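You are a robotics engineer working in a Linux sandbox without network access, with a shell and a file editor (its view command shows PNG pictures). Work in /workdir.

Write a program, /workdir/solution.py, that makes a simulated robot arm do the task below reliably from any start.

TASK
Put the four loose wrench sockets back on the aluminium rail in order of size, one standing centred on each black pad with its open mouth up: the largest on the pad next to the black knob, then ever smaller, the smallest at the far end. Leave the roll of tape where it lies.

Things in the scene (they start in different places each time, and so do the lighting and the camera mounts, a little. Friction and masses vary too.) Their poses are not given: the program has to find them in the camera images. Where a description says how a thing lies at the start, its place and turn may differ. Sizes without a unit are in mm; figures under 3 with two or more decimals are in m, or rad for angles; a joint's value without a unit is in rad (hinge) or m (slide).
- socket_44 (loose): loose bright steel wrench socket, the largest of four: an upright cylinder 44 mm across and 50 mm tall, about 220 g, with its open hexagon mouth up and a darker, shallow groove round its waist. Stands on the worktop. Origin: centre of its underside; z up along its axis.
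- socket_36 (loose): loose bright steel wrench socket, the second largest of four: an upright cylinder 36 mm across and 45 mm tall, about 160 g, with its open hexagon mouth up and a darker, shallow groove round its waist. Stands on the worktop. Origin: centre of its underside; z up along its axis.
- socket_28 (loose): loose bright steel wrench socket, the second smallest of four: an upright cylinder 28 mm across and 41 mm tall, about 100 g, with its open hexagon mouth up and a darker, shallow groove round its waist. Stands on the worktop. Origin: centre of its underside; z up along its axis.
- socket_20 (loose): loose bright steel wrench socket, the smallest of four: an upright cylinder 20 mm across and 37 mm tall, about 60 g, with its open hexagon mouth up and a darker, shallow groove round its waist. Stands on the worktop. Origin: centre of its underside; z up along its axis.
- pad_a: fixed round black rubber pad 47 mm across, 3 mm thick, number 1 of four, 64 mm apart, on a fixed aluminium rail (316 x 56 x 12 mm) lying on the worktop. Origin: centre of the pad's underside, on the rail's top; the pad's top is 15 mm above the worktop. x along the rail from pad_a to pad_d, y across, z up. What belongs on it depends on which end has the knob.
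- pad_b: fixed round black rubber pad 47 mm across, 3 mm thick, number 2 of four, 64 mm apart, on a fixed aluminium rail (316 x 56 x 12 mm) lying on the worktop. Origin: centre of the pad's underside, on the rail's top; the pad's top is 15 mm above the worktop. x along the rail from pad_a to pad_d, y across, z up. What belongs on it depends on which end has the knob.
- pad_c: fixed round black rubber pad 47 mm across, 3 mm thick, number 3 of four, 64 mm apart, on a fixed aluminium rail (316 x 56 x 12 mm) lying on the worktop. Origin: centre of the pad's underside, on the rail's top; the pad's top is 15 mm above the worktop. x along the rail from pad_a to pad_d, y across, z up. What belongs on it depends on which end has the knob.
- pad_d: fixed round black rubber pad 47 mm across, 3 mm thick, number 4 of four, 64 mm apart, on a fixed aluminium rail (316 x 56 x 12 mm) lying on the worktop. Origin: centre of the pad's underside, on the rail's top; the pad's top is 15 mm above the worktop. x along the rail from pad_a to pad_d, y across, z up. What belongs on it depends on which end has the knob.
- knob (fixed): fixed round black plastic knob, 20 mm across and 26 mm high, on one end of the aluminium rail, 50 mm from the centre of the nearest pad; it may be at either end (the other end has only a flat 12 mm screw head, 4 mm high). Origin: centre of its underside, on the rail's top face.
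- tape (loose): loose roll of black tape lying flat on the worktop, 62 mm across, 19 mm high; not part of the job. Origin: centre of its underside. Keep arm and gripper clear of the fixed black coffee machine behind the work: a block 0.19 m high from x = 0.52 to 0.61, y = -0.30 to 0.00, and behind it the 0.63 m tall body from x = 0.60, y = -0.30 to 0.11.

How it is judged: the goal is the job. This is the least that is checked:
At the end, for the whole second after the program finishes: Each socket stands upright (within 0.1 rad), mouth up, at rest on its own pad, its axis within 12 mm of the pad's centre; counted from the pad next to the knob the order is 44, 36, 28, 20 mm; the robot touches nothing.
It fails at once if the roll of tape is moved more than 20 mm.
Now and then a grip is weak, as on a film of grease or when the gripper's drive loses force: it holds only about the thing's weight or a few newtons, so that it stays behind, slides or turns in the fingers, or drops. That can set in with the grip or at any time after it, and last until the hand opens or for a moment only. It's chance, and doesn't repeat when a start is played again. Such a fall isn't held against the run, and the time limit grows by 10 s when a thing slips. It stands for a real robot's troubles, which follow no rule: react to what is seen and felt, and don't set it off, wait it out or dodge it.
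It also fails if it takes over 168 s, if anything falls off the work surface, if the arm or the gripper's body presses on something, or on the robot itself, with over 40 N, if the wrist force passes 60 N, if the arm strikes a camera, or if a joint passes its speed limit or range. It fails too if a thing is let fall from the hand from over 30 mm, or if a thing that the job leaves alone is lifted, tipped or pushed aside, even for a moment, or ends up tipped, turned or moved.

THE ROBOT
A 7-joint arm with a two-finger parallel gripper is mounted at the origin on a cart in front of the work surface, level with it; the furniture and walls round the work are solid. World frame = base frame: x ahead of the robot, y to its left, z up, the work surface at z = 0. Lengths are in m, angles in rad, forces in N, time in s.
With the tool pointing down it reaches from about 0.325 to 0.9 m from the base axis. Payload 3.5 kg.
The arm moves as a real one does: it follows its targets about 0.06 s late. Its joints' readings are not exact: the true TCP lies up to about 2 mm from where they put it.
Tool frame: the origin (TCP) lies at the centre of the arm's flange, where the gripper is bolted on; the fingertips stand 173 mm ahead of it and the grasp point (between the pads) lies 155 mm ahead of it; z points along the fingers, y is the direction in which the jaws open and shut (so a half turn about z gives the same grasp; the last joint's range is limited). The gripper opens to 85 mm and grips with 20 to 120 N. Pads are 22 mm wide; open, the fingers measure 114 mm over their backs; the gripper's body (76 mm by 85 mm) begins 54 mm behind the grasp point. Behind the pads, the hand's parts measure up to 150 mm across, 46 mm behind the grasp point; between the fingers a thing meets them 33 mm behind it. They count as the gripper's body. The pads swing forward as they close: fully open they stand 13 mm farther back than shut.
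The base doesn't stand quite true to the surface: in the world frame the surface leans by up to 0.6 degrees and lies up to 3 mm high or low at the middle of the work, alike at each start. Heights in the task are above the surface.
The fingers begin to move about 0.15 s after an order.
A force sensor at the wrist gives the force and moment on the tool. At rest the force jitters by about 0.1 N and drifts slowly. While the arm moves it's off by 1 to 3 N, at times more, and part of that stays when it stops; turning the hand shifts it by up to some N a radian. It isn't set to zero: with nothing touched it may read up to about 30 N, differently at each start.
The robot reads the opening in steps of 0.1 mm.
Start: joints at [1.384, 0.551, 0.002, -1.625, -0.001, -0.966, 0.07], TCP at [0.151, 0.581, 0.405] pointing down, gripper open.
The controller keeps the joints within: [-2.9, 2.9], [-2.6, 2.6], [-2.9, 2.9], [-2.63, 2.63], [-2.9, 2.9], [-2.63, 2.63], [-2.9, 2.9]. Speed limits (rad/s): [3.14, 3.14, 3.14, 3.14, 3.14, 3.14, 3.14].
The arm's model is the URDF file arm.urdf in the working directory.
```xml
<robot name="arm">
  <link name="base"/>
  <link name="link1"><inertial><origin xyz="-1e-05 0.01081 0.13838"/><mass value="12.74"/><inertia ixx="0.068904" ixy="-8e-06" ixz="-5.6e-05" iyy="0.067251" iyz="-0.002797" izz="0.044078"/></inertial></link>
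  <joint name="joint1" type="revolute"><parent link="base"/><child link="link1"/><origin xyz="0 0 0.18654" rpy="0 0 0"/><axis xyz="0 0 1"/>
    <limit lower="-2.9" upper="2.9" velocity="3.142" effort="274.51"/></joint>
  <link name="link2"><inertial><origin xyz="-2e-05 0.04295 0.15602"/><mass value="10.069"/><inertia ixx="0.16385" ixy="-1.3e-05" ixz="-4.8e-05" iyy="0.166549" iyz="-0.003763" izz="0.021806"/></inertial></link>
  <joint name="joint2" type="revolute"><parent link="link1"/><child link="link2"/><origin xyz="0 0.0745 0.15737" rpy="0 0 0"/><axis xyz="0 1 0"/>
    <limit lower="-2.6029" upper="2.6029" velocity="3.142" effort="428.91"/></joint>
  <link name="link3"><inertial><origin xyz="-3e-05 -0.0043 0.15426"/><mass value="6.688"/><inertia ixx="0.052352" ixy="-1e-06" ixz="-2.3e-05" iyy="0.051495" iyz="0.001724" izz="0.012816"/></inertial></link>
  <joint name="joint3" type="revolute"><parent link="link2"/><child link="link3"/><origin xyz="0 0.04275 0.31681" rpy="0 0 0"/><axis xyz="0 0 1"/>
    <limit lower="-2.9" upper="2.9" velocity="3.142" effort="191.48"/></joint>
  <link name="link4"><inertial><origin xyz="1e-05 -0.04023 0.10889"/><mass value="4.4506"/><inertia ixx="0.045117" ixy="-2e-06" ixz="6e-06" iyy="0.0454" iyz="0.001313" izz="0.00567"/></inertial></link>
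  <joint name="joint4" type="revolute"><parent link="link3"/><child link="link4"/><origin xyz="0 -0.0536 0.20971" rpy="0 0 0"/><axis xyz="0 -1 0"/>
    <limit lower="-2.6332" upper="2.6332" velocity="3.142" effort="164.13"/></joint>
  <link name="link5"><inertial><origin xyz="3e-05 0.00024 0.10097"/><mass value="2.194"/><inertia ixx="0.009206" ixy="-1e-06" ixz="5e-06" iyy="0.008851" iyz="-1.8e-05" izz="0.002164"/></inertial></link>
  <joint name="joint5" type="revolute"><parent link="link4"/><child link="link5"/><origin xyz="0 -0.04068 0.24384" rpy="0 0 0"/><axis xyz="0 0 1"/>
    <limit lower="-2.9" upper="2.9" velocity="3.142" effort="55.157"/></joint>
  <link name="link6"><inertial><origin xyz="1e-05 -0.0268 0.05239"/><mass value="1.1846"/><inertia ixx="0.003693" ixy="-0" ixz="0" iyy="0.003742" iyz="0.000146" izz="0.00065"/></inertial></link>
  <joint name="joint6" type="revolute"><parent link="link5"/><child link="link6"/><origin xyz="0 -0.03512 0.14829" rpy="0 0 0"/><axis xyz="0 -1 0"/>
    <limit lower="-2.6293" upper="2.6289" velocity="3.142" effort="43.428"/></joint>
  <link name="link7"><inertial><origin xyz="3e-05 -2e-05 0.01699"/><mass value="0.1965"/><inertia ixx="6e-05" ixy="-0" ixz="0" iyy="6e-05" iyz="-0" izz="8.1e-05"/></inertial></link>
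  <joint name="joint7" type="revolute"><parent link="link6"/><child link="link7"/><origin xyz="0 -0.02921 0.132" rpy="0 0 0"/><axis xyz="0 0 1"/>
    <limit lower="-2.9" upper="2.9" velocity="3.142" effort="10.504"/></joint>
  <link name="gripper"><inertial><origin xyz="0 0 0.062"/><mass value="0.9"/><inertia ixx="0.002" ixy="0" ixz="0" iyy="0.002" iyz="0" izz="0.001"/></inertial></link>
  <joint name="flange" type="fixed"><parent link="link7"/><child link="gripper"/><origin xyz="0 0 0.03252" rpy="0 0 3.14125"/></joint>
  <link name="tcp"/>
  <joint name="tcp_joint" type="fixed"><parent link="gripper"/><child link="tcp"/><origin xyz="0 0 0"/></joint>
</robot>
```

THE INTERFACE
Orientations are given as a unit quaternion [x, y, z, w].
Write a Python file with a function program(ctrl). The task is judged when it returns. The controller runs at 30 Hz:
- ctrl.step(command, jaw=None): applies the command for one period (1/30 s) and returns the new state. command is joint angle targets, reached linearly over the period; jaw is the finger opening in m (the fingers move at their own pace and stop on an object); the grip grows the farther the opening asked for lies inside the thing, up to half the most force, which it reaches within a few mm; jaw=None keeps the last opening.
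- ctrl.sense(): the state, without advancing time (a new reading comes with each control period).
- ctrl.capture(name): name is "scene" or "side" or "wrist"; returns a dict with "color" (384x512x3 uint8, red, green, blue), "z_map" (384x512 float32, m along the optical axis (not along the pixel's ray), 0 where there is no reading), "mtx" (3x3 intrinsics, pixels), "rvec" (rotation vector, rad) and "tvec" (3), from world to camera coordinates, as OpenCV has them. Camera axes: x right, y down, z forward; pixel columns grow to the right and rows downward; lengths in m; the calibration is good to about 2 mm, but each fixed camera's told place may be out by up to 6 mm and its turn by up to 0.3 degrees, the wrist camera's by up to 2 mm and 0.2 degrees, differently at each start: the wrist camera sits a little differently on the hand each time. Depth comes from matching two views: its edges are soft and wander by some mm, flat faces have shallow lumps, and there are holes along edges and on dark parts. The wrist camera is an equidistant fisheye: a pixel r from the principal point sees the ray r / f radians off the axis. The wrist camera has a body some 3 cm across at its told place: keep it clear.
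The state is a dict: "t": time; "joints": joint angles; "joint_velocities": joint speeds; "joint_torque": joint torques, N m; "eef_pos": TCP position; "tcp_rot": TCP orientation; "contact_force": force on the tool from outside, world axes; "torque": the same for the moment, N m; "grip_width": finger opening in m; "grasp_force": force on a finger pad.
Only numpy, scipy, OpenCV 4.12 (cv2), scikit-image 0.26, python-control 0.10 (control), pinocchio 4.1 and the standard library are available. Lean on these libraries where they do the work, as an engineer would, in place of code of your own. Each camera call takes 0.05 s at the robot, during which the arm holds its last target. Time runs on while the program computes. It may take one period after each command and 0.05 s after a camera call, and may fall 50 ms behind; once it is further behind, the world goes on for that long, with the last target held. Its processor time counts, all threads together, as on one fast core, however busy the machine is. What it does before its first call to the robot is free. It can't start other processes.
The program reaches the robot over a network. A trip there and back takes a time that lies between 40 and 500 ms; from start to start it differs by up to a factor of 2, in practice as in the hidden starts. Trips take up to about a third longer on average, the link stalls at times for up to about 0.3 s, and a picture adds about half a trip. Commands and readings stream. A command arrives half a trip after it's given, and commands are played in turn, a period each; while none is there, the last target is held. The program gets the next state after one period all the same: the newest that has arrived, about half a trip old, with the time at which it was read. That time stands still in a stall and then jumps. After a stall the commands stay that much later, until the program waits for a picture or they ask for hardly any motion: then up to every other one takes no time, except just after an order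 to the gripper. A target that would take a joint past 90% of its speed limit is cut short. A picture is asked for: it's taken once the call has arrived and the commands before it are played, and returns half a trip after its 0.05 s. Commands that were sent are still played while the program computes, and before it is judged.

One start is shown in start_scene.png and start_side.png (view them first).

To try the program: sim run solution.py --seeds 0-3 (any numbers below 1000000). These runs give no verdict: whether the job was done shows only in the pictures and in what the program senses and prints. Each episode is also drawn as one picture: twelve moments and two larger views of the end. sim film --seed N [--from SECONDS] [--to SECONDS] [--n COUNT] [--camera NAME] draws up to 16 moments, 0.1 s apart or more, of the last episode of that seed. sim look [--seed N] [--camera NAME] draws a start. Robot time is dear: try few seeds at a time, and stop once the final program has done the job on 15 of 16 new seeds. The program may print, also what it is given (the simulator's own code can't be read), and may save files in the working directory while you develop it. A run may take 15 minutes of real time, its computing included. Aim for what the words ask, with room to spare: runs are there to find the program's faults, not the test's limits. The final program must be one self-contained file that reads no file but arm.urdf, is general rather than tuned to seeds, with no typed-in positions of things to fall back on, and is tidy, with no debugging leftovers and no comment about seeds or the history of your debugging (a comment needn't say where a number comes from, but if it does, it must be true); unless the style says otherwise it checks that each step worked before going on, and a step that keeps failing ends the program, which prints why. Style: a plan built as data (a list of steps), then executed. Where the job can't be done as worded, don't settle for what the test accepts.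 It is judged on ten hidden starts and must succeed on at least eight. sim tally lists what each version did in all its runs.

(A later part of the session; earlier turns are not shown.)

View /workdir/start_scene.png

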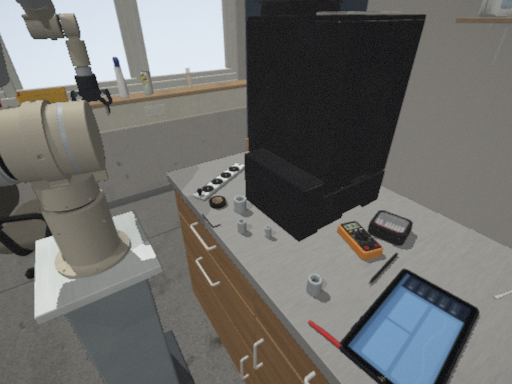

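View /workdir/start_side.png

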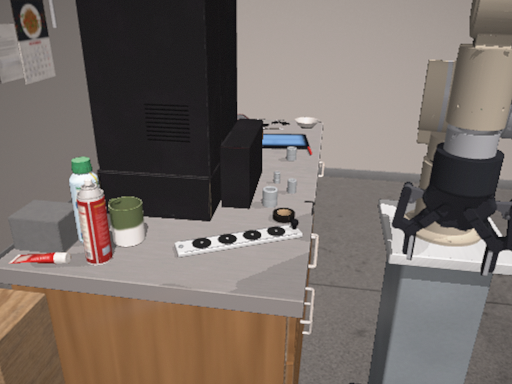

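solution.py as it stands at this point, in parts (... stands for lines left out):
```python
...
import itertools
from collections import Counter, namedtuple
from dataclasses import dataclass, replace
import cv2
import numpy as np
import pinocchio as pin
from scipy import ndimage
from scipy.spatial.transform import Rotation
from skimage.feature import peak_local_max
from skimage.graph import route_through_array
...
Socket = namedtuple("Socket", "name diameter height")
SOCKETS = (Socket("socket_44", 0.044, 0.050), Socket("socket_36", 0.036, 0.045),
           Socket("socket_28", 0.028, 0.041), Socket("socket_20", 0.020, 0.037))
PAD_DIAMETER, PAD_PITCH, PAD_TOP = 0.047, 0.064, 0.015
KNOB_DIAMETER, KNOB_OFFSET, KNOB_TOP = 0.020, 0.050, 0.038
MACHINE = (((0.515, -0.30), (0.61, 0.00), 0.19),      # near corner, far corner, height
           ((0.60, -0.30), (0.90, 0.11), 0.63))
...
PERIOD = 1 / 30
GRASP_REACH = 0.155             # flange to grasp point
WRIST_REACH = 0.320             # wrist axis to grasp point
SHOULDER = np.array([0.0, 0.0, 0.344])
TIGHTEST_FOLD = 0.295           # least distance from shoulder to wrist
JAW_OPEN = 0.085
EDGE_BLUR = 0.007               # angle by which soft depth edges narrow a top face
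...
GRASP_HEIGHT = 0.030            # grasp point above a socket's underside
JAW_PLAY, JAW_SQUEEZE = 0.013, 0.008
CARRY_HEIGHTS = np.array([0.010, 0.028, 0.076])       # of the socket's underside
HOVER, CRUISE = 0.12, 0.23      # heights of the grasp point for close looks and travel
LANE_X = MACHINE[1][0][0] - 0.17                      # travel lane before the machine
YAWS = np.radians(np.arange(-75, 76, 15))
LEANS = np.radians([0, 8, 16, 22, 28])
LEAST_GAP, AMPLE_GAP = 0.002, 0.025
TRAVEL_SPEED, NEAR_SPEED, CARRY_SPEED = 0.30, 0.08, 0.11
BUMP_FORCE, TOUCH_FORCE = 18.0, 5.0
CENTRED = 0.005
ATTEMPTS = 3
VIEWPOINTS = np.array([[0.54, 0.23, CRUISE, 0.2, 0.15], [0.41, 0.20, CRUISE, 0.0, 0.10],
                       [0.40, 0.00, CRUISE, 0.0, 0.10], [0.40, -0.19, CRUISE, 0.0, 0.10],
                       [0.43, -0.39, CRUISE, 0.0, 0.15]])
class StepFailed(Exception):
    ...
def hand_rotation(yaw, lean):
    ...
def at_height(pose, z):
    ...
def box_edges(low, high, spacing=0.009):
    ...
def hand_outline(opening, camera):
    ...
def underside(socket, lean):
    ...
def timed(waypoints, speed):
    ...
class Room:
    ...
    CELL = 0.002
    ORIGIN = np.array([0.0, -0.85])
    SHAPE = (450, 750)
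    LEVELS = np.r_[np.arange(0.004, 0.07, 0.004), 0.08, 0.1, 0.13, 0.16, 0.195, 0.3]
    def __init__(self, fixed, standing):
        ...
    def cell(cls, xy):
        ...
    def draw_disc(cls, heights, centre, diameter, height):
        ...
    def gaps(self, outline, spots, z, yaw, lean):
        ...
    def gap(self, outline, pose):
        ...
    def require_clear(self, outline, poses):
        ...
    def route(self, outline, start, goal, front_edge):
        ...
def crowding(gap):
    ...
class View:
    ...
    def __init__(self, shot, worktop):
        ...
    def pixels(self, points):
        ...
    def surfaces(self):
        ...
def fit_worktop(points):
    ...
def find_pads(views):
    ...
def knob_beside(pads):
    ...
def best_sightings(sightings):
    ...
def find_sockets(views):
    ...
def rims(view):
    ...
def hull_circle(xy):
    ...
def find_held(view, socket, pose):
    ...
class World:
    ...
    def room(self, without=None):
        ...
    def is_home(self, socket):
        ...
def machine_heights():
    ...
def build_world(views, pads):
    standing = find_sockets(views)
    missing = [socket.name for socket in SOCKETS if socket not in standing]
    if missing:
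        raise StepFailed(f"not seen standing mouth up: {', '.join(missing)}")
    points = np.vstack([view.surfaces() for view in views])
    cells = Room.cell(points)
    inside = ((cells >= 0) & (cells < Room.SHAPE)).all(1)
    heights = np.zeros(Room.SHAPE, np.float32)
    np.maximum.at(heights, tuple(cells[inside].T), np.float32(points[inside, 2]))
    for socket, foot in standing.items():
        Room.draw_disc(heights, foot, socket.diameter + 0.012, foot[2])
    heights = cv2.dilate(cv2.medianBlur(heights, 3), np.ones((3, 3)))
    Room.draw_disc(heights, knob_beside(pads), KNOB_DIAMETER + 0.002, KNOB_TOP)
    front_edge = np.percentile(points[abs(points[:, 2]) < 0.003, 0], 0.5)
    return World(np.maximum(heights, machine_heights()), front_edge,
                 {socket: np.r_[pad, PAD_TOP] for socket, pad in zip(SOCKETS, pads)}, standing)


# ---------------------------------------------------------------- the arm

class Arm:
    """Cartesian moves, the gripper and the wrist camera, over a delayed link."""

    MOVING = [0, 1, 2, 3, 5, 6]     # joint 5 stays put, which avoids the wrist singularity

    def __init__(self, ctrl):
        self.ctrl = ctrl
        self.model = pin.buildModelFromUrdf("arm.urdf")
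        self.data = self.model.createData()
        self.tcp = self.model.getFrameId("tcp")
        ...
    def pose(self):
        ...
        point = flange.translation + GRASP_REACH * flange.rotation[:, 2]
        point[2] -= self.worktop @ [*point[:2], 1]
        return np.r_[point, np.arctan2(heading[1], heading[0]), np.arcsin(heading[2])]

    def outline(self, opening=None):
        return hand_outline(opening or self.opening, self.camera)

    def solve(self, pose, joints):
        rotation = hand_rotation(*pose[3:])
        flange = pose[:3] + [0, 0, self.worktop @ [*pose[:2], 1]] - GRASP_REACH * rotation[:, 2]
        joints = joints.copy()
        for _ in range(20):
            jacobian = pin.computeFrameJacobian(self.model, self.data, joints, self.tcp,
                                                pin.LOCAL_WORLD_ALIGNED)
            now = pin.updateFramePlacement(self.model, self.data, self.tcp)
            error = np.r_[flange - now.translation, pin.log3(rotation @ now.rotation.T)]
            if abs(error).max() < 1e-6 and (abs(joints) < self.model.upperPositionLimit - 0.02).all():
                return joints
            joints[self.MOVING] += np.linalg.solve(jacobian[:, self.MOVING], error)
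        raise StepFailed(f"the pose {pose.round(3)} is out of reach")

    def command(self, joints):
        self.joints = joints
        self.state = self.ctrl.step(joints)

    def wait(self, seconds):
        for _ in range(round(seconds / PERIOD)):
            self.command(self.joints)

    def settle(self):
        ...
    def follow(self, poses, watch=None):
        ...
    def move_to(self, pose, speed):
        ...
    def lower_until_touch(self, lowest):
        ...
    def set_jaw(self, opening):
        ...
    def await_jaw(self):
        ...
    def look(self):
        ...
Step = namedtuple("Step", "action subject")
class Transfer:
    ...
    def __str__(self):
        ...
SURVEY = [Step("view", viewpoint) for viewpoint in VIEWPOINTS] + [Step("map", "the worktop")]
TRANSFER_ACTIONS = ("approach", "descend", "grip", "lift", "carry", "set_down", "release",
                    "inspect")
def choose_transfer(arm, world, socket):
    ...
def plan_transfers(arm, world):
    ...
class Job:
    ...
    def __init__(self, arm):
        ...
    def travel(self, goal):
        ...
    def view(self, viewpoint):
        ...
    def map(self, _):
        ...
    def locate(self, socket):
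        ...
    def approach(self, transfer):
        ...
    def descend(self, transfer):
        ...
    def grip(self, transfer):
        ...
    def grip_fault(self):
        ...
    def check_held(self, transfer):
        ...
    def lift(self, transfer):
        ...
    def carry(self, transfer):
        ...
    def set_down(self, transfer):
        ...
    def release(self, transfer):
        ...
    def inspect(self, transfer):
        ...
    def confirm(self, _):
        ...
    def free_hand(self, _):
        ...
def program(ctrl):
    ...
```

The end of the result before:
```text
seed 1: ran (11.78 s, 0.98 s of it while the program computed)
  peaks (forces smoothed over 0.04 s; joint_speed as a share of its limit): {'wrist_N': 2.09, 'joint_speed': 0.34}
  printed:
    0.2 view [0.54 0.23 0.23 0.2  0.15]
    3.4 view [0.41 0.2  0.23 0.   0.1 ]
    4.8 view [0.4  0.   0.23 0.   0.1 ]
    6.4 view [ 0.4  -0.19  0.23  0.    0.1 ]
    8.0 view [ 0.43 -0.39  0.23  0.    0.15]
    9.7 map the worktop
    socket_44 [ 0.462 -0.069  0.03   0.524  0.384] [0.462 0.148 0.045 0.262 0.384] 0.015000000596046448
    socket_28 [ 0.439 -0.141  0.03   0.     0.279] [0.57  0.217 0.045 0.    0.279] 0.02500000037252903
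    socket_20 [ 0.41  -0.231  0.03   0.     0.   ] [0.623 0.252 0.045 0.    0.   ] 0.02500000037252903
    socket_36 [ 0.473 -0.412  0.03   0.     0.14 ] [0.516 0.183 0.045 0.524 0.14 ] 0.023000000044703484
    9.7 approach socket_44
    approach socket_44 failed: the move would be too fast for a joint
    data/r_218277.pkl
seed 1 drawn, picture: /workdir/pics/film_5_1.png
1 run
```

```bash
cd /workdir; python3 - <<'E'
s=open('solution.py').read()
s=s.replace('''    MOVING = [0, 1, 2, 3, 5, 6]     # joint 5 stays put, which avoids the wrist singularity
''','''    POSTURE = np.array([0, 0, 1, 0, 3, 0, 0])     # weights that keep the arm near its plane
''')
a=s.index("    def solve(self");b=s.index("    def command(self")
s=s[:a]+'''    def solve(self, pose, joints):
        """Joint angles for a pose, near the given ones, with the least twist in the arm."""
        rotation = hand_rotation(*pose[3:])
        flange = pose[:3] + [0, 0, self.worktop @ [*pose[:2], 1]] - GRASP_REACH * rotation[:, 2]
        system = np.zeros((13, 13))
        system[:7, :7] = np.diag(self.POSTURE + 0.5)
        for _ in range(6):
            jacobian = pin.computeFrameJacobian(self.model, self.data, joints, self.tcp,
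                                                pin.LOCAL_WORLD_ALIGNED)
            now = pin.updateFramePlacement(self.model, self.data, self.tcp)
            error = np.r_[flange - now.translation, pin.log3(rotation @ now.rotation.T)]
            system[7:, :7], system[:7, 7:] = jacobian, jacobian.T
            joints = joints + np.linalg.solve(system, np.r_[-self.POSTURE * joints, error])[:7]
        if abs(error).max() > 1e-4 or (abs(joints) > self.model.upperPositionLimit - 0.02).any():
            raise StepFailed(f"the pose {pose.round(3)} is out of reach")
        return joints

'''+s[b:]
open('solution.py','w').write(s)
E
cat > dev/offline.py <<'E'
"""Kinematic dry run of planning + motion on random layouts; exact arm clearance by FK."""
import sys,time,pickle,glob,io,contextlib;sys.path.insert(0,'.')
import solution as S
from solution import *
np.set_printoptions(precision=3,suppress=True,linewidth=170)
class A(Arm):
    def __init__(s):
        s.model=pin.buildModelFromUrdf('arm.urdf');s.data=s.model.createData();s.tcp=s.model.getFrameId('tcp');s.worktop=np.zeros(3)
        s.joints=np.array([1.384,0.551,0.002,-1.625,-0.001,-0.966,0.07]);s.opening=.085;s.delay=.25;s.camera=np.array([.065,-.018,.031-.155]);s.Q=[]
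        s.state=dict(t=0,contact_force=np.zeros(3))
    def command(s,q): s.joints=q;s.Q.append(q)
    def settle(s):pass
    def set_jaw(s,o):s.opening=o
    def await_jaw(s):s.state['grip_width']=s.opening
    def lower_until_touch(s,l):return True
class J(Job):
    def locate(s,k): return s.world.standing[k]
    def grip_fault(s):return None
    def check_held(s,t): t.foot_in_hand=np.array([0,0,-GRASP_HEIGHT])@hand_rotation(0,t.pick[4])
    def inspect(s,t): s.world.standing[t.socket]=s.world.pads[t.socket];s.room=s.world.room()
    def confirm(s,_):
        x,y,_=np.mean(list(s.world.pads.values()),axis=0);s.travel(np.array([x-.03,max(y,.23),CRUISE,0,.1]))
def layout(r):
    while 1:
        a=r.uniform(.05,.65);c=np.array([r.uniform(.47,.565),r.uniform(.155,.25)]);u=np.array([np.cos(a),np.sin(a)])
        pads=c+np.outer((np.arange(4)-1.5)*.064,u)
        if pads[3,1]>.175 and pads[3,1]<.28 and pads[0,1]>.07:break
    H=np.zeros(Room.SHAPE,np.float32);n=np.array([-u[1],u[0]])
    cv2.fillConvexPoly(H,Room.cell([c+u*i*.159+n*j*.029 for i,j in((1,1),(1,-1),(-1,-1),(-1,1))])[:,::-1].astype(np.int32),.0135)
    for p in pads:Room.draw_disc(H,p,.049,.0165)
    if r.random()<.5:pads=pads[::-1]
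    Room.draw_disc(H,knob_beside(pads),.022,.038);Room.draw_disc(H,(.79,.21),.085,.095)
    off=lambda p,m:abs((p-c)@u)>.158+m or abs((p-c)@n)>.028+m
    while 1:
        tape=np.array([r.uniform(.365,.47),r.uniform(-.03,.15)])
        if off(tape,.036):break
    Room.draw_disc(H,tape,.064,.0205);st={}
    for k in SOCKETS:
        while 1:
            p=np.array([r.uniform(.385,.56),r.uniform(-.47,.06)])
            if np.hypot(max(.52-p[0],0),max(-.3-p[1],p[1],0))<.038 or p[1]>-.34 and p[0]>.5:continue
            if off(p,k.diameter/2+.025) and np.linalg.norm(p-tape)>.031+k.diameter/2+.02 and all(np.linalg.norm(p-o[:2])>(k.diameter+j.diameter)/2+.025 for j,o in st.items()):break
        st[k]=np.r_[p,0]
    return World(np.maximum(H,machine_heights()),.342,{k:np.r_[p,PAD_TOP] for k,p in zip(SOCKETS,pads)},st)
def boxd(P):
    return np.min([np.linalg.norm(np.maximum(np.maximum(np.r_[a,-1]-P,P-np.r_[b,h]),0),axis=1) for a,b,h in MACHINE],axis=0)
for seed in range(int(sys.argv[1]),int(sys.argv[2])):
    r=np.random.default_rng(seed);arm=A();job=J(arm);t0=time.process_time();out=io.StringIO();msg=''
    with contextlib.redirect_stdout(out):
      try:
        act=sub=None
        for v in VIEWPOINTS:job.travel(v)
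        job.world=layout(r);job.room=job.world.room();plan=plan_transfers(arm,job.world)
        for act,sub in plan:getattr(job,act)(sub)
      except StepFailed as e: msg=f'FAIL {act} {sub} {e}'
    Q=np.array(arm.Q);cl=[]
    for q in Q[::3]:
        pin.forwardKinematics(arm.model,arm.data,q);o=arm.data.oMi
        P=[o[6].act(np.array([0,y,0.])) for y in(-.03,.02,.075)]+[o[5].act(np.array([0,0,z])) for z in(-.1,0,.05)]+[o[4].act(np.array([0,y,0.])) for y in(-.06,0,.1)]
        cl.append((boxd(np.array(P))-np.array([.055]*6+[.09]*3)).min())
    gs=[t.gap for a,t in plan if a=='grip'] if act else [0]
    print(seed,'T %.0f cpu %.1f vmax %.2f amax %.1f arm %.3f gap %.3f'%(len(Q)/30,time.process_time()-t0,abs(np.diff(Q,axis=0)).max()*30,abs(np.diff(Q,2,axis=0)).max()*900,min(cl),min(gs)),abs(Q).max(0)[2:],msg)
    if len(sys.argv)>3 or msg:print(out.getvalue())
E
export OMP_NUM_THREADS=1 OPENBLAS_NUM_THREADS=1; for i in 0 1 2 3; do python3 dev/offline.py $((i*15)) $((i*15+15)) > /tmp/o$i & done; wait; cat /tmp/o?
```

```text
0 T 69 cpu 3.0 vmax 2.18 amax 6.2 arm 0.039 gap 0.019 [0.451 2.528 0.299 1.111 2.068] 
1 T 70 cpu 3.2 vmax 1.18 amax 5.4 arm 0.035 gap 0.015 [0.373 2.424 0.139 0.994 0.934] 
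2 T 66 cpu 2.9 vmax 1.42 amax 4.5 arm 0.021 gap 0.027 [0.436 2.473 0.239 0.966 1.228] 
3 T 62 cpu 2.7 vmax 1.57 amax 6.8 arm 0.055 gap 0.021 [0.441 2.46  0.145 0.966 0.888] 
4 T 47 cpu 2.2 vmax 1.60 amax 19.4 arm 0.055 gap 0.016 [0.687 2.541 0.353 0.966 1.441] FAIL approach socket_44 the move would be too fast for a joint
socket_28 [ 0.471 -0.205  0.03   0.     0.489] [0.56  0.194 0.045 0.    0.489] 0.016187598928809166
socket_36 [ 0.408 -0.206  0.03   0.     0.   ] [0.496 0.188 0.045 0.    0.   ] 0.02500000037252903
socket_20 [ 0.487 -0.328  0.03   0.524  0.489] [0.623 0.2   0.045 0.    0.489] 0.016575200483202934
socket_44 [ 0.548 -0.376  0.03   0.785  0.384] [0.432 0.181 0.045 0.    0.384] 0.02500000037252903
located [ 0.    0.   -0.03]
leg [ 0.471 -0.205  0.04   0.     0.489] [ 0.529  0.115  0.04  -0.087  0.489] 0.04000000000000015 0.01978759840130806
leg [ 0.529  0.115  0.04  -0.087  0.489] [ 0.56   0.194  0.058 -0.     0.489] 0.057999999999999996 0.026575200259685516
located [ 0.    0.   -0.03]
leg [ 0.408 -0.206  0.04  -0.    -0.   ] [ 0.412 -0.056  0.04   0.262  0.   ] 0.04 0.023000000044703484
leg [ 0.412 -0.056  0.04   0.262  0.   ] [0.496 0.188 0.058 0.    0.   ] 0.057999999999999975 0.024199998006224632
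located [ 0.    0.   -0.03]
leg [ 0.487 -0.328  0.04   0.524  0.489] [ 0.542  0.102  0.04  -0.262  0.489] 0.040000000000000036 0.016575200483202934
leg [ 0.542  0.102  0.04  -0.262  0.489] [ 0.623  0.2    0.058 -0.     0.489] 0.05799999999999998 0.007399999536573887

5 T 28 cpu 1.4 vmax 1.40 amax 7.0 arm 0.078 gap 0.022 [0.43  2.46  0.15  0.966 0.744] FAIL approach socket_36 the move would be too fast for a joint
socket_28 [ 0.461  0.046  0.03  -0.262  0.14 ] [0.519 0.188 0.045 0.    0.14 ] 0.029000001028180122
socket_20 [ 0.454 -0.209  0.03   0.     0.384] [0.464 0.155 0.045 0.    0.384] 0.02500000037252903
socket_36 [ 0.499 -0.346  0.03   0.785  0.489] [0.574 0.22  0.045 0.524 0.489] 0.021787598729133606
socket_44 [ 0.456 -0.446  0.03   0.     0.   ] [0.629 0.253 0.045 0.262 0.   ] 0.0257875993847847
located [ 0.    0.   -0.03]
leg [ 0.461  0.046  0.04  -0.262  0.14 ] [ 0.502  0.096  0.04  -0.175  0.14 ] 0.040000000000000174 0.021399999037384987
leg [ 0.502  0.096  0.04  -0.175  0.14 ] [ 0.519  0.188  0.058 -0.     0.14 ] 0.05800000000000002 0.021399999037384987
located [ 0.    0.   -0.03]
leg [ 0.454 -0.209  0.04  -0.     0.384] [ 0.459  0.071  0.04  -0.     0.384] 0.04000000000000015 0.02500000037252903
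leg [0.459 0.071 0.04  0.    0.384] [0.464 0.155 0.058 0.    0.384] 0.05800000000000001 0.026568997651338577

6 T 59 cpu 2.4 vmax 1.20 amax 3.8 arm 0.028 gap 0.021 [0.387 2.428 0.094 0.966 1.316] 
7 T 17 cpu 1.1 vmax 1.56 amax 4.3 arm 0.094 gap 0.009 [0.512 2.254 0.073 0.966 1.036] FAIL approach socket_28 the move would be too fast for a joint
socket_20 [ 0.494  0.054  0.03  -0.524  0.384] [0.468 0.189 0.045 0.    0.384] 0.027775196358561516
socket_28 [ 0.473 -0.177  0.03   0.524  0.489] [0.526 0.215 0.045 0.262 0.489] 0.009000000543892384
socket_36 [ 0.43  -0.234  0.03  -0.524  0.279] [0.584 0.242 0.045 0.262 0.279] 0.02500000037252903
socket_44 [ 0.438 -0.322  0.03   0.     0.279] [0.643 0.268 0.045 0.262 0.279] 0.027000000700354576
located [ 0.    0.   -0.03]
leg [ 0.494  0.054  0.04  -0.524  0.384] [ 0.492  0.114  0.04  -0.349  0.384] 0.04000000000000001 0.027775196358561516
leg [ 0.492  0.114  0.04  -0.349  0.384] [0.468 0.189 0.058 0.    0.384] 0.057999999999999975 0.032556597143411636

8 T 63 cpu 2.6 vmax 1.57 amax 6.7 arm 0.043 gap 0.017 [0.587 2.478 0.313 0.966 1.335] 
9 T 68 cpu 2.7 vmax 1.26 amax 4.6 arm 0.032 gap 0.024 [0.314 2.424 0.169 0.966 1.226] 
10 T 31 cpu 1.6 vmax 1.43 amax 4.0 arm 0.094 gap 0.012 [0.364 2.517 0.175 0.966 0.773] FAIL approach socket_20 the move would be too fast for a joint
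socket_44 [ 0.444 -0.165  0.03   0.262  0.279] [0.424 0.155 0.045 0.    0.279] 0.023000000044703484
socket_28 [ 0.441 -0.32   0.03   0.     0.279] [0.55  0.172 0.045 0.    0.279] 0.022575199604034424
socket_20 [ 0.49  -0.331  0.03   0.785  0.489] [ 0.614  0.181  0.045 -0.262  0.489] 0.011787599883973598
socket_36 [ 0.548 -0.393  0.03   0.524  0.279] [0.487 0.163 0.045 0.262 0.279] 0.01860000006854534
located [ 0.    0.   -0.03]
leg [ 0.444 -0.165  0.04   0.262  0.279] [ 0.405 -0.025  0.04   0.262  0.279] 0.04 0.023000000044703484
leg [ 0.405 -0.025  0.04   0.262  0.279] [ 0.424  0.155  0.058 -0.     0.279] 0.05799999999999996 0.016181400045752525
located [ 0.    0.   -0.03]
leg [ 0.441 -0.32   0.04  -0.     0.279] [ 0.432 -0.05   0.04   0.     0.279] 0.04000000000000012 0.021393800154328346
leg [ 0.432 -0.05   0.04   0.     0.279] [0.55  0.172 0.058 0.    0.279] 0.057999999999999975 0.028981396928429604

11 T 31 cpu 1.6 vmax 1.59 amax 7.2 arm 0.094 gap 0.023 [0.431 2.46  0.155 0.966 0.839] FAIL approach socket_20 the move would be too fast for a joint
socket_28 [ 0.426 -0.045  0.03  -0.524  0.279] [0.486 0.208 0.045 0.    0.279] 0.026181397959589958
socket_44 [ 0.45  -0.199  0.03   0.     0.384] [0.613 0.224 0.045 0.    0.384] 0.027775196358561516
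socket_20 [ 0.467 -0.323  0.03   0.     0.489] [0.422 0.2   0.045 0.    0.489] 0.027000000700354576
socket_36 [ 0.557 -0.362  0.03   1.047  0.489] [0.549 0.216 0.045 0.    0.489] 0.022968998178839684
located [ 0.    0.   -0.03]
leg [ 0.426 -0.045  0.04  -0.524  0.279] [0.469 0.125 0.04  0.    0.279] 0.04000000000000001 0.0201937984675169
leg [0.469 0.125 0.04  0.    0.279] [ 0.486  0.208  0.058 -0.     0.279] 0.05799999999999998 0.032556597143411636
located [ 0.    0.   -0.03]
leg [ 0.45  -0.199  0.04  -0.     0.384] [ 0.532  0.121  0.04  -0.262  0.384] 0.04000000000000006 0.02539380080997944
leg [ 0.532  0.121  0.04  -0.262  0.384] [0.613 0.224 0.058 0.    0.384] 0.05799999999999998 0.016181400045752525

12 T 8 cpu 0.8 vmax 0.89 amax 3.1 arm 0.094 gap 0.012 [0.121 2.236 0.062 0.966 0.744] FAIL approach socket_36 the move would be too fast for a joint
socket_36 [ 0.385 -0.183  0.03   0.     0.384] [ 0.591  0.179  0.045 -0.524  0.384] 0.026568997651338577
socket_20 [ 0.458 -0.23   0.03   0.262  0.384] [0.466 0.154 0.045 0.    0.384] 0.023000000044703484
socket_28 [ 0.404 -0.333  0.03   0.     0.   ] [0.529 0.167 0.045 0.    0.   ] 0.029000001028180122
socket_44 [ 0.502 -0.409  0.03   0.524  0.14 ] [ 0.654  0.192  0.045 -0.524  0.14 ] 0.011793799698352814

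13 T 8 cpu 0.7 vmax 0.89 amax 3.1 arm 0.094 gap 0.021 [0.121 2.236 0.062 0.966 0.744] FAIL approach socket_36 the pose [ 0.46  -0.052  0.216  0.25   0.474] is out of reach
socket_36 [ 0.462 -0.037  0.03   0.262  0.489] [0.446 0.238 0.045 0.    0.489] 0.023381398990750313
socket_20 [ 0.405 -0.039  0.03   0.     0.   ] [0.571 0.265 0.045 0.    0.   ] 0.027000000700354576
socket_28 [ 0.457 -0.196  0.03   0.262  0.384] [0.509 0.251 0.045 0.262 0.384] 0.021399999037384987
socket_44 [ 0.527 -0.426  0.03   0.     0.279] [0.383 0.225 0.045 0.    0.279] 0.032556597143411636

14 T 19 cpu 0.9 vmax 2.11 amax 6.4 arm 0.094 gap 0.011 [0.639 2.333 0.081 0.966 1.327] FAIL approach socket_44 the move would be too fast for a joint
socket_28 [ 0.466  0.003  0.03  -0.524  0.489] [0.532 0.238 0.045 0.    0.489] 0.020581398159265518
socket_44 [ 0.467 -0.167  0.03   0.     0.489] [0.422 0.172 0.045 0.785 0.489] 0.02500000037252903
socket_20 [ 0.481 -0.247  0.03   0.     0.489] [0.586 0.272 0.045 0.524 0.489] 0.010999999940395355
socket_36 [ 0.516 -0.436  0.03   0.262  0.14 ] [0.477 0.205 0.045 0.524 0.14 ] 0.023000000044703484
located [ 0.    0.   -0.03]
leg [ 0.466  0.003  0.04  -0.524  0.489] [ 0.529  0.153  0.04  -0.087  0.489] 0.03999999999999999 0.016187598928809166
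leg [ 0.529  0.153  0.04  -0.087  0.489] [0.532 0.238 0.058 0.    0.489] 0.057999999999999996 0.02458759769797325

15 T 20 cpu 1.3 vmax 0.89 amax 4.1 arm 0.089 gap 0.023 [0.441 2.424 0.227 0.966 1.062] FAIL approach socket_20 the move would be too fast for a joint
socket_36 [ 0.448 -0.158  0.03   0.524  0.279] [0.576 0.202 0.045 0.    0.279] 0.02500000037252903
socket_20 [ 0.467 -0.249  0.03   0.     0.489] [0.462 0.145 0.045 0.    0.489] 0.027000000700354576
socket_28 [ 0.392 -0.288  0.03   0.     0.   ] [0.519 0.173 0.045 0.    0.   ] 0.02500000037252903
socket_44 [ 0.453 -0.347  0.03  -0.262  0.14 ] [0.633 0.231 0.045 0.262 0.14 ] 0.023381398990750313
located [ 0.    0.   -0.03]
leg [ 0.448 -0.158  0.04   0.524  0.279] [ 0.442 -0.098  0.04   0.262  0.279] 0.04000000000000006 0.023000000044703484
leg [ 0.442 -0.098  0.04   0.262  0.279] [ 0.502  0.082  0.04  -0.262  0.279] 0.057999999999999975 0.023381398990750313
leg [ 0.502  0.082  0.04  -0.262  0.279] [ 0.576  0.202  0.058 -0.     0.279] 0.05800000000000001 0.022968998178839684

16 T 61 cpu 2.3 vmax 1.58 amax 4.8 arm 0.034 gap 0.023 [0.473 2.46  0.198 0.966 1.189] 
17 T 65 cpu 2.8 vmax 2.16 amax 28.6 arm 0.028 gap 0.024 [0.611 2.542 0.232 1.017 1.15 ] 
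18 T 65 cpu 2.8 vmax 1.22 amax 6.2 arm 0.037 gap 0.025 [0.439 2.505 0.236 0.966 1.226] 
19 T 19 cpu 1.4 vmax 0.96 amax 4.6 arm 0.066 gap 0.021 [0.35  2.46  0.151 0.966 0.84 ] FAIL approach socket_36 the move would be too fast for a joint
socket_44 [ 0.457 -0.145  0.03   0.     0.384] [0.65  0.21  0.045 0.    0.384] 0.021787598729133606
socket_36 [ 0.461 -0.236  0.03   0.     0.489] [0.589 0.191 0.045 0.    0.489] 0.020575199276208878
socket_20 [ 0.48  -0.411  0.03   0.     0.14 ] [ 0.466  0.152  0.045 -0.262  0.14 ] 0.02539380080997944
socket_28 [ 0.393 -0.422  0.03   0.     0.   ] [0.527 0.171 0.045 0.    0.   ] 0.027393799275159836
located [ 0.    0.   -0.03]
leg [ 0.457 -0.145  0.04   0.     0.384] [ 0.452 -0.035  0.04   0.     0.384] 0.04000000000000006 0.023000000044703484
leg [ 0.452 -0.035  0.04   0.     0.384] [0.65  0.21  0.058 0.    0.384] 0.057999999999999975 0.016181400045752525

20 T 18 cpu 1.3 vmax 1.78 amax 19.9 arm 0.094 gap 0.013 [0.566 2.509 0.215 0.966 0.744] FAIL approach socket_20 the move would be too fast for a joint
socket_28 [ 0.467 -0.143  0.03   0.     0.489] [0.545 0.173 0.045 0.    0.489] 0.027000000700354576
socket_20 [ 0.467 -0.313  0.03   0.785  0.384] [ 0.608  0.187  0.045 -0.262  0.384] 0.01338759995996952
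socket_44 [ 0.438 -0.431  0.03   0.     0.   ] [0.42  0.146 0.045 0.    0.   ] 0.026968998834490776
socket_36 [ 0.527 -0.467  0.03   0.     0.   ] [0.483 0.16  0.045 0.    0.   ] 0.026968998834490776
located [ 0.    0.   -0.03]
leg [ 0.467 -0.143  0.04  -0.     0.489] [ 0.522  0.087  0.04  -0.175  0.489] 0.04 0.017393799498677254
leg [ 0.522  0.087  0.04  -0.175  0.489] [0.545 0.173 0.058 0.    0.489] 0.05800000000000001 0.021787598729133606

21 T 71 cpu 3.1 vmax 1.88 amax 4.7 arm 0.041 gap 0.021 [0.685 2.525 0.431 1.092 2.105] 
22 T 64 cpu 2.8 vmax 1.96 amax 5.5 arm 0.046 gap 0.017 [0.604 2.497 0.333 0.966 1.395] 
23 T 61 cpu 2.3 vmax 1.46 amax 8.7 arm 0.055 gap 0.013 [0.573 2.542 0.328 0.966 1.11 ] 
24 T 66 cpu 2.5 vmax 1.08 amax 5.5 arm 0.029 gap 0.028 [0.32  2.449 0.133 0.966 0.834] 
25 T 59 cpu 2.4 vmax 1.64 amax 6.0 arm 0.042 gap 0.023 [0.409 2.444 0.218 0.966 0.844] 
26 T 18 cpu 1.1 vmax 1.62 amax 7.2 arm 0.094 gap 0.011 [0.392 2.474 0.138 0.966 0.744] FAIL approach socket_36 the pose [ 0.43  -0.042  0.23   0.128  0.489] is out of reach
socket_20 [ 0.481 -0.02   0.03   0.     0.489] [0.583 0.194 0.045 0.    0.489] 0.010999999940395355
socket_36 [ 0.474 -0.289  0.03   0.262  0.489] [0.462 0.151 0.045 0.524 0.489] 0.016187598928809166
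socket_28 [ 0.42  -0.334  0.03   0.     0.14 ] [0.522 0.172 0.045 0.    0.14 ] 0.02539380080997944
socket_44 [ 0.496 -0.38   0.03   0.262  0.279] [0.402 0.129 0.045 0.    0.279] 0.028181398287415504
located [ 0.    0.   -0.03]
leg [ 0.481 -0.02   0.04   0.     0.489] [ 0.542  0.1    0.04  -0.175  0.489] 0.05800000000000002 0.010999999940395355
leg [ 0.542  0.1    0.04  -0.175  0.489] [ 0.583  0.194  0.058 -0.     0.489] 0.057999999999999996 0.026968998834490776

27 T 64 cpu 2.3 vmax 1.95 amax 7.4 arm 0.031 gap 0.021 [0.448 2.424 0.168 0.966 1.193] 
28 T 66 cpu 2.4 vmax 1.41 amax 6.2 arm 0.040 gap 0.015 [0.477 2.472 0.151 0.966 0.998] 
29 T 65 cpu 2.3 vmax 1.52 amax 5.9 arm 0.033 gap 0.021 [0.59  2.476 0.286 0.966 1.302] 
30 T 60 cpu 2.7 vmax 2.00 amax 6.2 arm 0.044 gap 0.007 [0.697 2.483 0.102 0.966 1.263] 
31 T 67 cpu 2.6 vmax 1.54 amax 5.1 arm 0.029 gap 0.017 [0.711 2.58  0.33  0.966 1.688] 
32 T 62 cpu 2.5 vmax 1.18 amax 5.6 arm 0.055 gap 0.021 [0.29  2.457 0.111 0.966 0.935] 
33 T 65 cpu 2.3 vmax 0.89 amax 4.3 arm 0.032 gap 0.025 [0.121 2.343 0.062 0.966 0.923] 
34 T 31 cpu 1.9 vmax 1.86 amax 7.7 arm 0.094 gap 0.022 [0.689 2.499 0.128 0.966 1.868] FAIL approach socket_28 the move would be too fast for a joint
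socket_36 [ 0.453  0.02   0.03  -1.309  0.489] [0.521 0.176 0.045 0.    0.489] 0.02457519993185997
socket_20 [ 0.435 -0.088  0.03   0.     0.384] [ 0.649  0.183  0.045 -0.785  0.384] 0.023787599056959152
socket_28 [ 0.401 -0.305  0.03   0.     0.279] [ 0.585  0.18   0.045 -0.262  0.279] 0.021787598729133606
socket_44 [ 0.518 -0.375  0.03   0.524  0.384] [0.457 0.173 0.045 0.    0.384] 0.027000000700354576
located [ 0.    0.   -0.03]
leg [ 0.453  0.02   0.04  -1.309  0.489] [ 0.532  0.09   0.04  -0.349  0.489] 0.057999999999999975 0.016181400045752525
leg [ 0.532  0.09   0.04  -0.349  0.489] [ 0.521  0.176  0.058 -0.     0.489] 0.057999999999999975 0.017787599936127663
located [ 0.    0.   -0.03]
leg [ 0.435 -0.088  0.04   0.     0.384] [0.455 0.002 0.04  0.    0.384] 0.04000000000000006 0.023787599056959152
leg [0.455 0.002 0.04  0.    0.384] [ 0.649  0.183  0.058 -0.785  0.384] 0.05799999999999998 0.014593800529837608

35 T 65 cpu 2.9 vmax 1.51 amax 4.7 arm 0.035 gap 0.021 [0.486 2.451 0.187 0.967 1.35 ] 
36 T 19 cpu 1.3 vmax 2.05 amax 7.7 arm 0.094 gap 0.012 [0.526 2.396 0.096 0.966 1.198] FAIL approach socket_28 the move would be too fast for a joint
socket_44 [ 0.479 -0.006  0.03  -0.262  0.489] [0.603 0.255 0.045 0.    0.489] 0.012181399390101433
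socket_28 [ 0.443 -0.253  0.03   0.524  0.279] [0.476 0.235 0.045 0.    0.279] 0.021787598729133606
socket_20 [ 0.423 -0.322  0.03  -0.785  0.14 ] [0.413 0.225 0.045 0.    0.14 ] 0.02496899850666523
socket_36 [ 0.428 -0.395  0.03   0.     0.   ] [0.539 0.245 0.045 0.    0.   ] 0.027362797409296036
located [ 0.    0.   -0.03]
leg [ 0.479 -0.006  0.04  -0.262  0.489] [ 0.572  0.164  0.04  -0.436  0.489] 0.057999999999999996 0.012181399390101433
leg [ 0.572  0.164  0.04  -0.436  0.489] [ 0.603  0.255  0.058 -0.     0.489] 0.05800000000000001 0.016181400045752525

37 T 66 cpu 2.7 vmax 1.60 amax 4.9 arm 0.040 gap 0.023 [0.673 2.547 0.403 0.966 1.553] 
38 T 19 cpu 1.1 vmax 1.61 amax 8.1 arm 0.094 gap 0.008 [0.53  2.429 0.109 0.966 1.216] FAIL approach socket_44 the move would be too fast for a joint
socket_28 [ 0.476 -0.139  0.03  -0.262  0.489] [0.524 0.234 0.045 0.    0.489] 0.007787600159645081
socket_44 [ 0.462 -0.213  0.03   0.     0.489] [0.403 0.191 0.045 0.    0.489] 0.022631735948717757
socket_20 [ 0.496 -0.367  0.03   0.262  0.384] [0.584 0.256 0.045 0.262 0.384] 0.023000000044703484
socket_36 [ 0.409 -0.431  0.03   0.     0.   ] [0.464 0.213 0.045 0.    0.   ] 0.023787599056959152
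located [ 0.    0.   -0.03]
leg [ 0.476 -0.139  0.04  -0.262  0.489] [ 0.509  0.151  0.04  -0.087  0.489] 0.05800000000000001 0.009000000543892384
leg [ 0.509  0.151  0.04  -0.087  0.489] [ 0.524  0.234  0.058 -0.     0.489] 0.057999999999999996 0.026568997651338577

39 T 66 cpu 2.5 vmax 1.58 amax 6.9 arm 0.035 gap 0.022 [0.407 2.42  0.138 0.966 0.991] 
40 T 71 cpu 2.4 vmax 1.17 amax 4.7 arm 0.027 gap 0.029 [0.34  2.423 0.091 0.966 0.996] 
41 T 8 cpu 0.7 vmax 0.89 amax 3.1 arm 0.094 gap 0.013 [0.121 2.236 0.062 0.966 0.744] FAIL approach socket_20 the move would be too fast for a joint
socket_20 [ 0.447 -0.094  0.03  -0.785  0.489] [0.621 0.223 0.045 0.    0.489] 0.013000000268220901
socket_36 [ 0.434 -0.161  0.03   0.     0.279] [0.517 0.148 0.045 0.    0.279] 0.03100000135600567
socket_28 [ 0.425 -0.383  0.03   0.     0.   ] [0.569 0.186 0.045 1.047 0.   ] 0.021000001579523087
socket_44 [ 0.519 -0.387  0.03   0.524  0.279] [0.465 0.111 0.045 0.262 0.279] 0.02539380080997944

42 T 65 cpu 2.5 vmax 1.99 amax 7.6 arm 0.038 gap 0.017 [0.687 2.527 0.355 0.966 1.918] 
43 T 60 cpu 2.4 vmax 1.91 amax 6.6 arm 0.026 gap 0.015 [0.496 2.522 0.249 0.966 1.16 ] 
44 T 68 cpu 2.6 vmax 1.00 amax 5.0 arm 0.027 gap 0.024 [0.156 2.35  0.069 1.01  0.874] 
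45 T 72 cpu 3.0 vmax 1.40 amax 15.9 arm 0.028 gap 0.021 [0.578 2.486 0.276 0.968 1.226] 
46 T 64 cpu 2.8 vmax 1.63 amax 11.2 arm 0.034 gap 0.021 [0.478 2.547 0.208 0.966 1.031] 
47 T 71 cpu 2.9 vmax 1.90 amax 5.8 arm 0.037 gap 0.009 [0.552 2.559 0.366 1.059 2.085] 
48 T 69 cpu 2.4 vmax 2.11 amax 13.1 arm 0.049 gap 0.021 [0.841 2.542 0.43  1.073 1.949] 
49 T 71 cpu 2.5 vmax 0.93 amax 6.1 arm 0.033 gap 0.027 [0.155 2.38  0.062 0.966 0.823] 
50 T 34 cpu 1.9 vmax 0.89 amax 4.3 arm 0.063 gap 0.007 [0.453 2.385 0.062 0.966 1.333] FAIL approach socket_36 the move would be too fast for a joint
socket_44 [ 0.396 -0.176  0.03   0.     0.   ] [0.466 0.159 0.045 0.262 0.   ] 0.027787599712610245
socket_20 [ 0.459 -0.272  0.03  -0.785  0.384] [0.632 0.255 0.045 0.    0.384] 0.007000000216066837
socket_36 [ 0.455 -0.329  0.03   0.785  0.279] [0.521 0.191 0.045 0.524 0.279] 0.022175198420882225
socket_28 [ 0.442 -0.404  0.03   0.     0.   ] [0.577 0.223 0.045 0.262 0.   ] 0.028575196862220764
located [ 0.    0.   -0.03]
leg [ 0.396 -0.176  0.04   0.     0.   ] [ 0.469  0.064  0.04  -0.087 -0.   ] 0.04 0.017393799498677254
leg [ 0.469  0.064  0.04  -0.087  0.   ] [0.466 0.159 0.058 0.262 0.   ] 0.057999999999999996 0.015787599608302116
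located [ 0.    0.   -0.03]
leg [ 0.459 -0.272  0.04  -0.785  0.384] [ 0.542  0.128  0.04  -0.436  0.384] 0.0400000000000002 0.007000000216066837
leg [ 0.542  0.128  0.04  -0.436  0.384] [ 0.632  0.255  0.058 -0.     0.384] 0.05800000000000001 0.020575199276208878

51 T 62 cpu 2.3 vmax 1.42 amax 8.5 arm 0.050 gap 0.023 [0.608 2.464 0.277 0.966 0.916] 
52 T 17 cpu 1.1 vmax 1.75 amax 8.0 arm 0.094 gap 0.021 [0.434 2.477 0.142 0.966 0.744] FAIL approach socket_28 the move would be too fast for a joint
socket_20 [ 0.472 -0.013  0.03   0.     0.489] [0.437 0.165 0.045 0.    0.489] 0.021000001579523087
socket_28 [ 0.471 -0.253  0.03   0.     0.489] [0.495 0.191 0.045 0.262 0.489] 0.023000000044703484
socket_44 [ 0.406 -0.428  0.03   0.     0.   ] [0.612 0.243 0.045 0.262 0.   ] 0.03096899949014187
socket_36 [ 0.557 -0.436  0.03   0.262  0.279] [0.554 0.217 0.045 0.262 0.279] 0.027393799275159836
located [ 0.    0.   -0.03]
leg [ 0.472 -0.013  0.04  -0.     0.489] [ 0.472  0.097  0.04  -0.     0.489] 0.04000000000000006 0.021000001579523087
leg [0.472 0.097 0.04  0.    0.489] [0.437 0.165 0.058 0.    0.489] 0.05800000000000001 0.03139379993081093

53 T 61 cpu 2.7 vmax 1.44 amax 4.6 arm 0.043 gap 0.023 [0.3   2.43  0.129 0.966 1.366] 
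54 T 68 cpu 2.3 vmax 1.66 amax 10.6 arm 0.049 gap 0.017 [0.472 2.542 0.18  0.966 1.218] 
55 T 70 cpu 2.4 vmax 1.03 amax 5.2 arm 0.029 gap 0.019 [0.356 2.424 0.173 0.966 1.226] 
56 T 66 cpu 2.6 vmax 2.04 amax 9.3 arm 0.021 gap 0.007 [0.831 2.537 0.549 0.966 1.305] 
57 T 64 cpu 2.7 vmax 1.50 amax 12.0 arm 0.057 gap 0.023 [0.451 2.518 0.187 0.966 1.145] 
58 T 73 cpu 3.6 vmax 1.88 amax 6.8 arm 0.035 gap 0.019 [0.691 2.547 0.403 0.988 1.702] 
59 T 19 cpu 1.4 vmax 1.63 amax 15.2 arm 0.091 gap 0.019 [0.457 2.518 0.195 0.966 0.904] FAIL approach socket_36 the pose [ 0.411 -0.089  0.23  -0.     0.489] is out of reach
socket_44 [ 0.46  -0.096  0.03   0.     0.489] [0.637 0.204 0.045 0.    0.489] 0.01857520081102848
socket_36 [ 0.404 -0.202  0.03   0.     0.489] [0.578 0.179 0.045 0.    0.489] 0.01937519945204258
socket_20 [ 0.428 -0.412  0.03   0.     0.   ] [0.46  0.128 0.045 0.    0.   ] 0.046088386327028275
socket_28 [ 0.526 -0.415  0.03   0.     0.279] [0.519 0.154 0.045 0.    0.279] 0.023787599056959152
located [ 0.    0.   -0.03]
leg [ 0.46  -0.096  0.04   0.     0.489] [ 0.492  0.054  0.04  -0.262  0.489] 0.04000000000000006 0.0201937984675169
leg [ 0.492  0.054  0.04  -0.262  0.489] [0.637 0.204 0.058 0.    0.489] 0.057999999999999996 0.016181400045752525
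```

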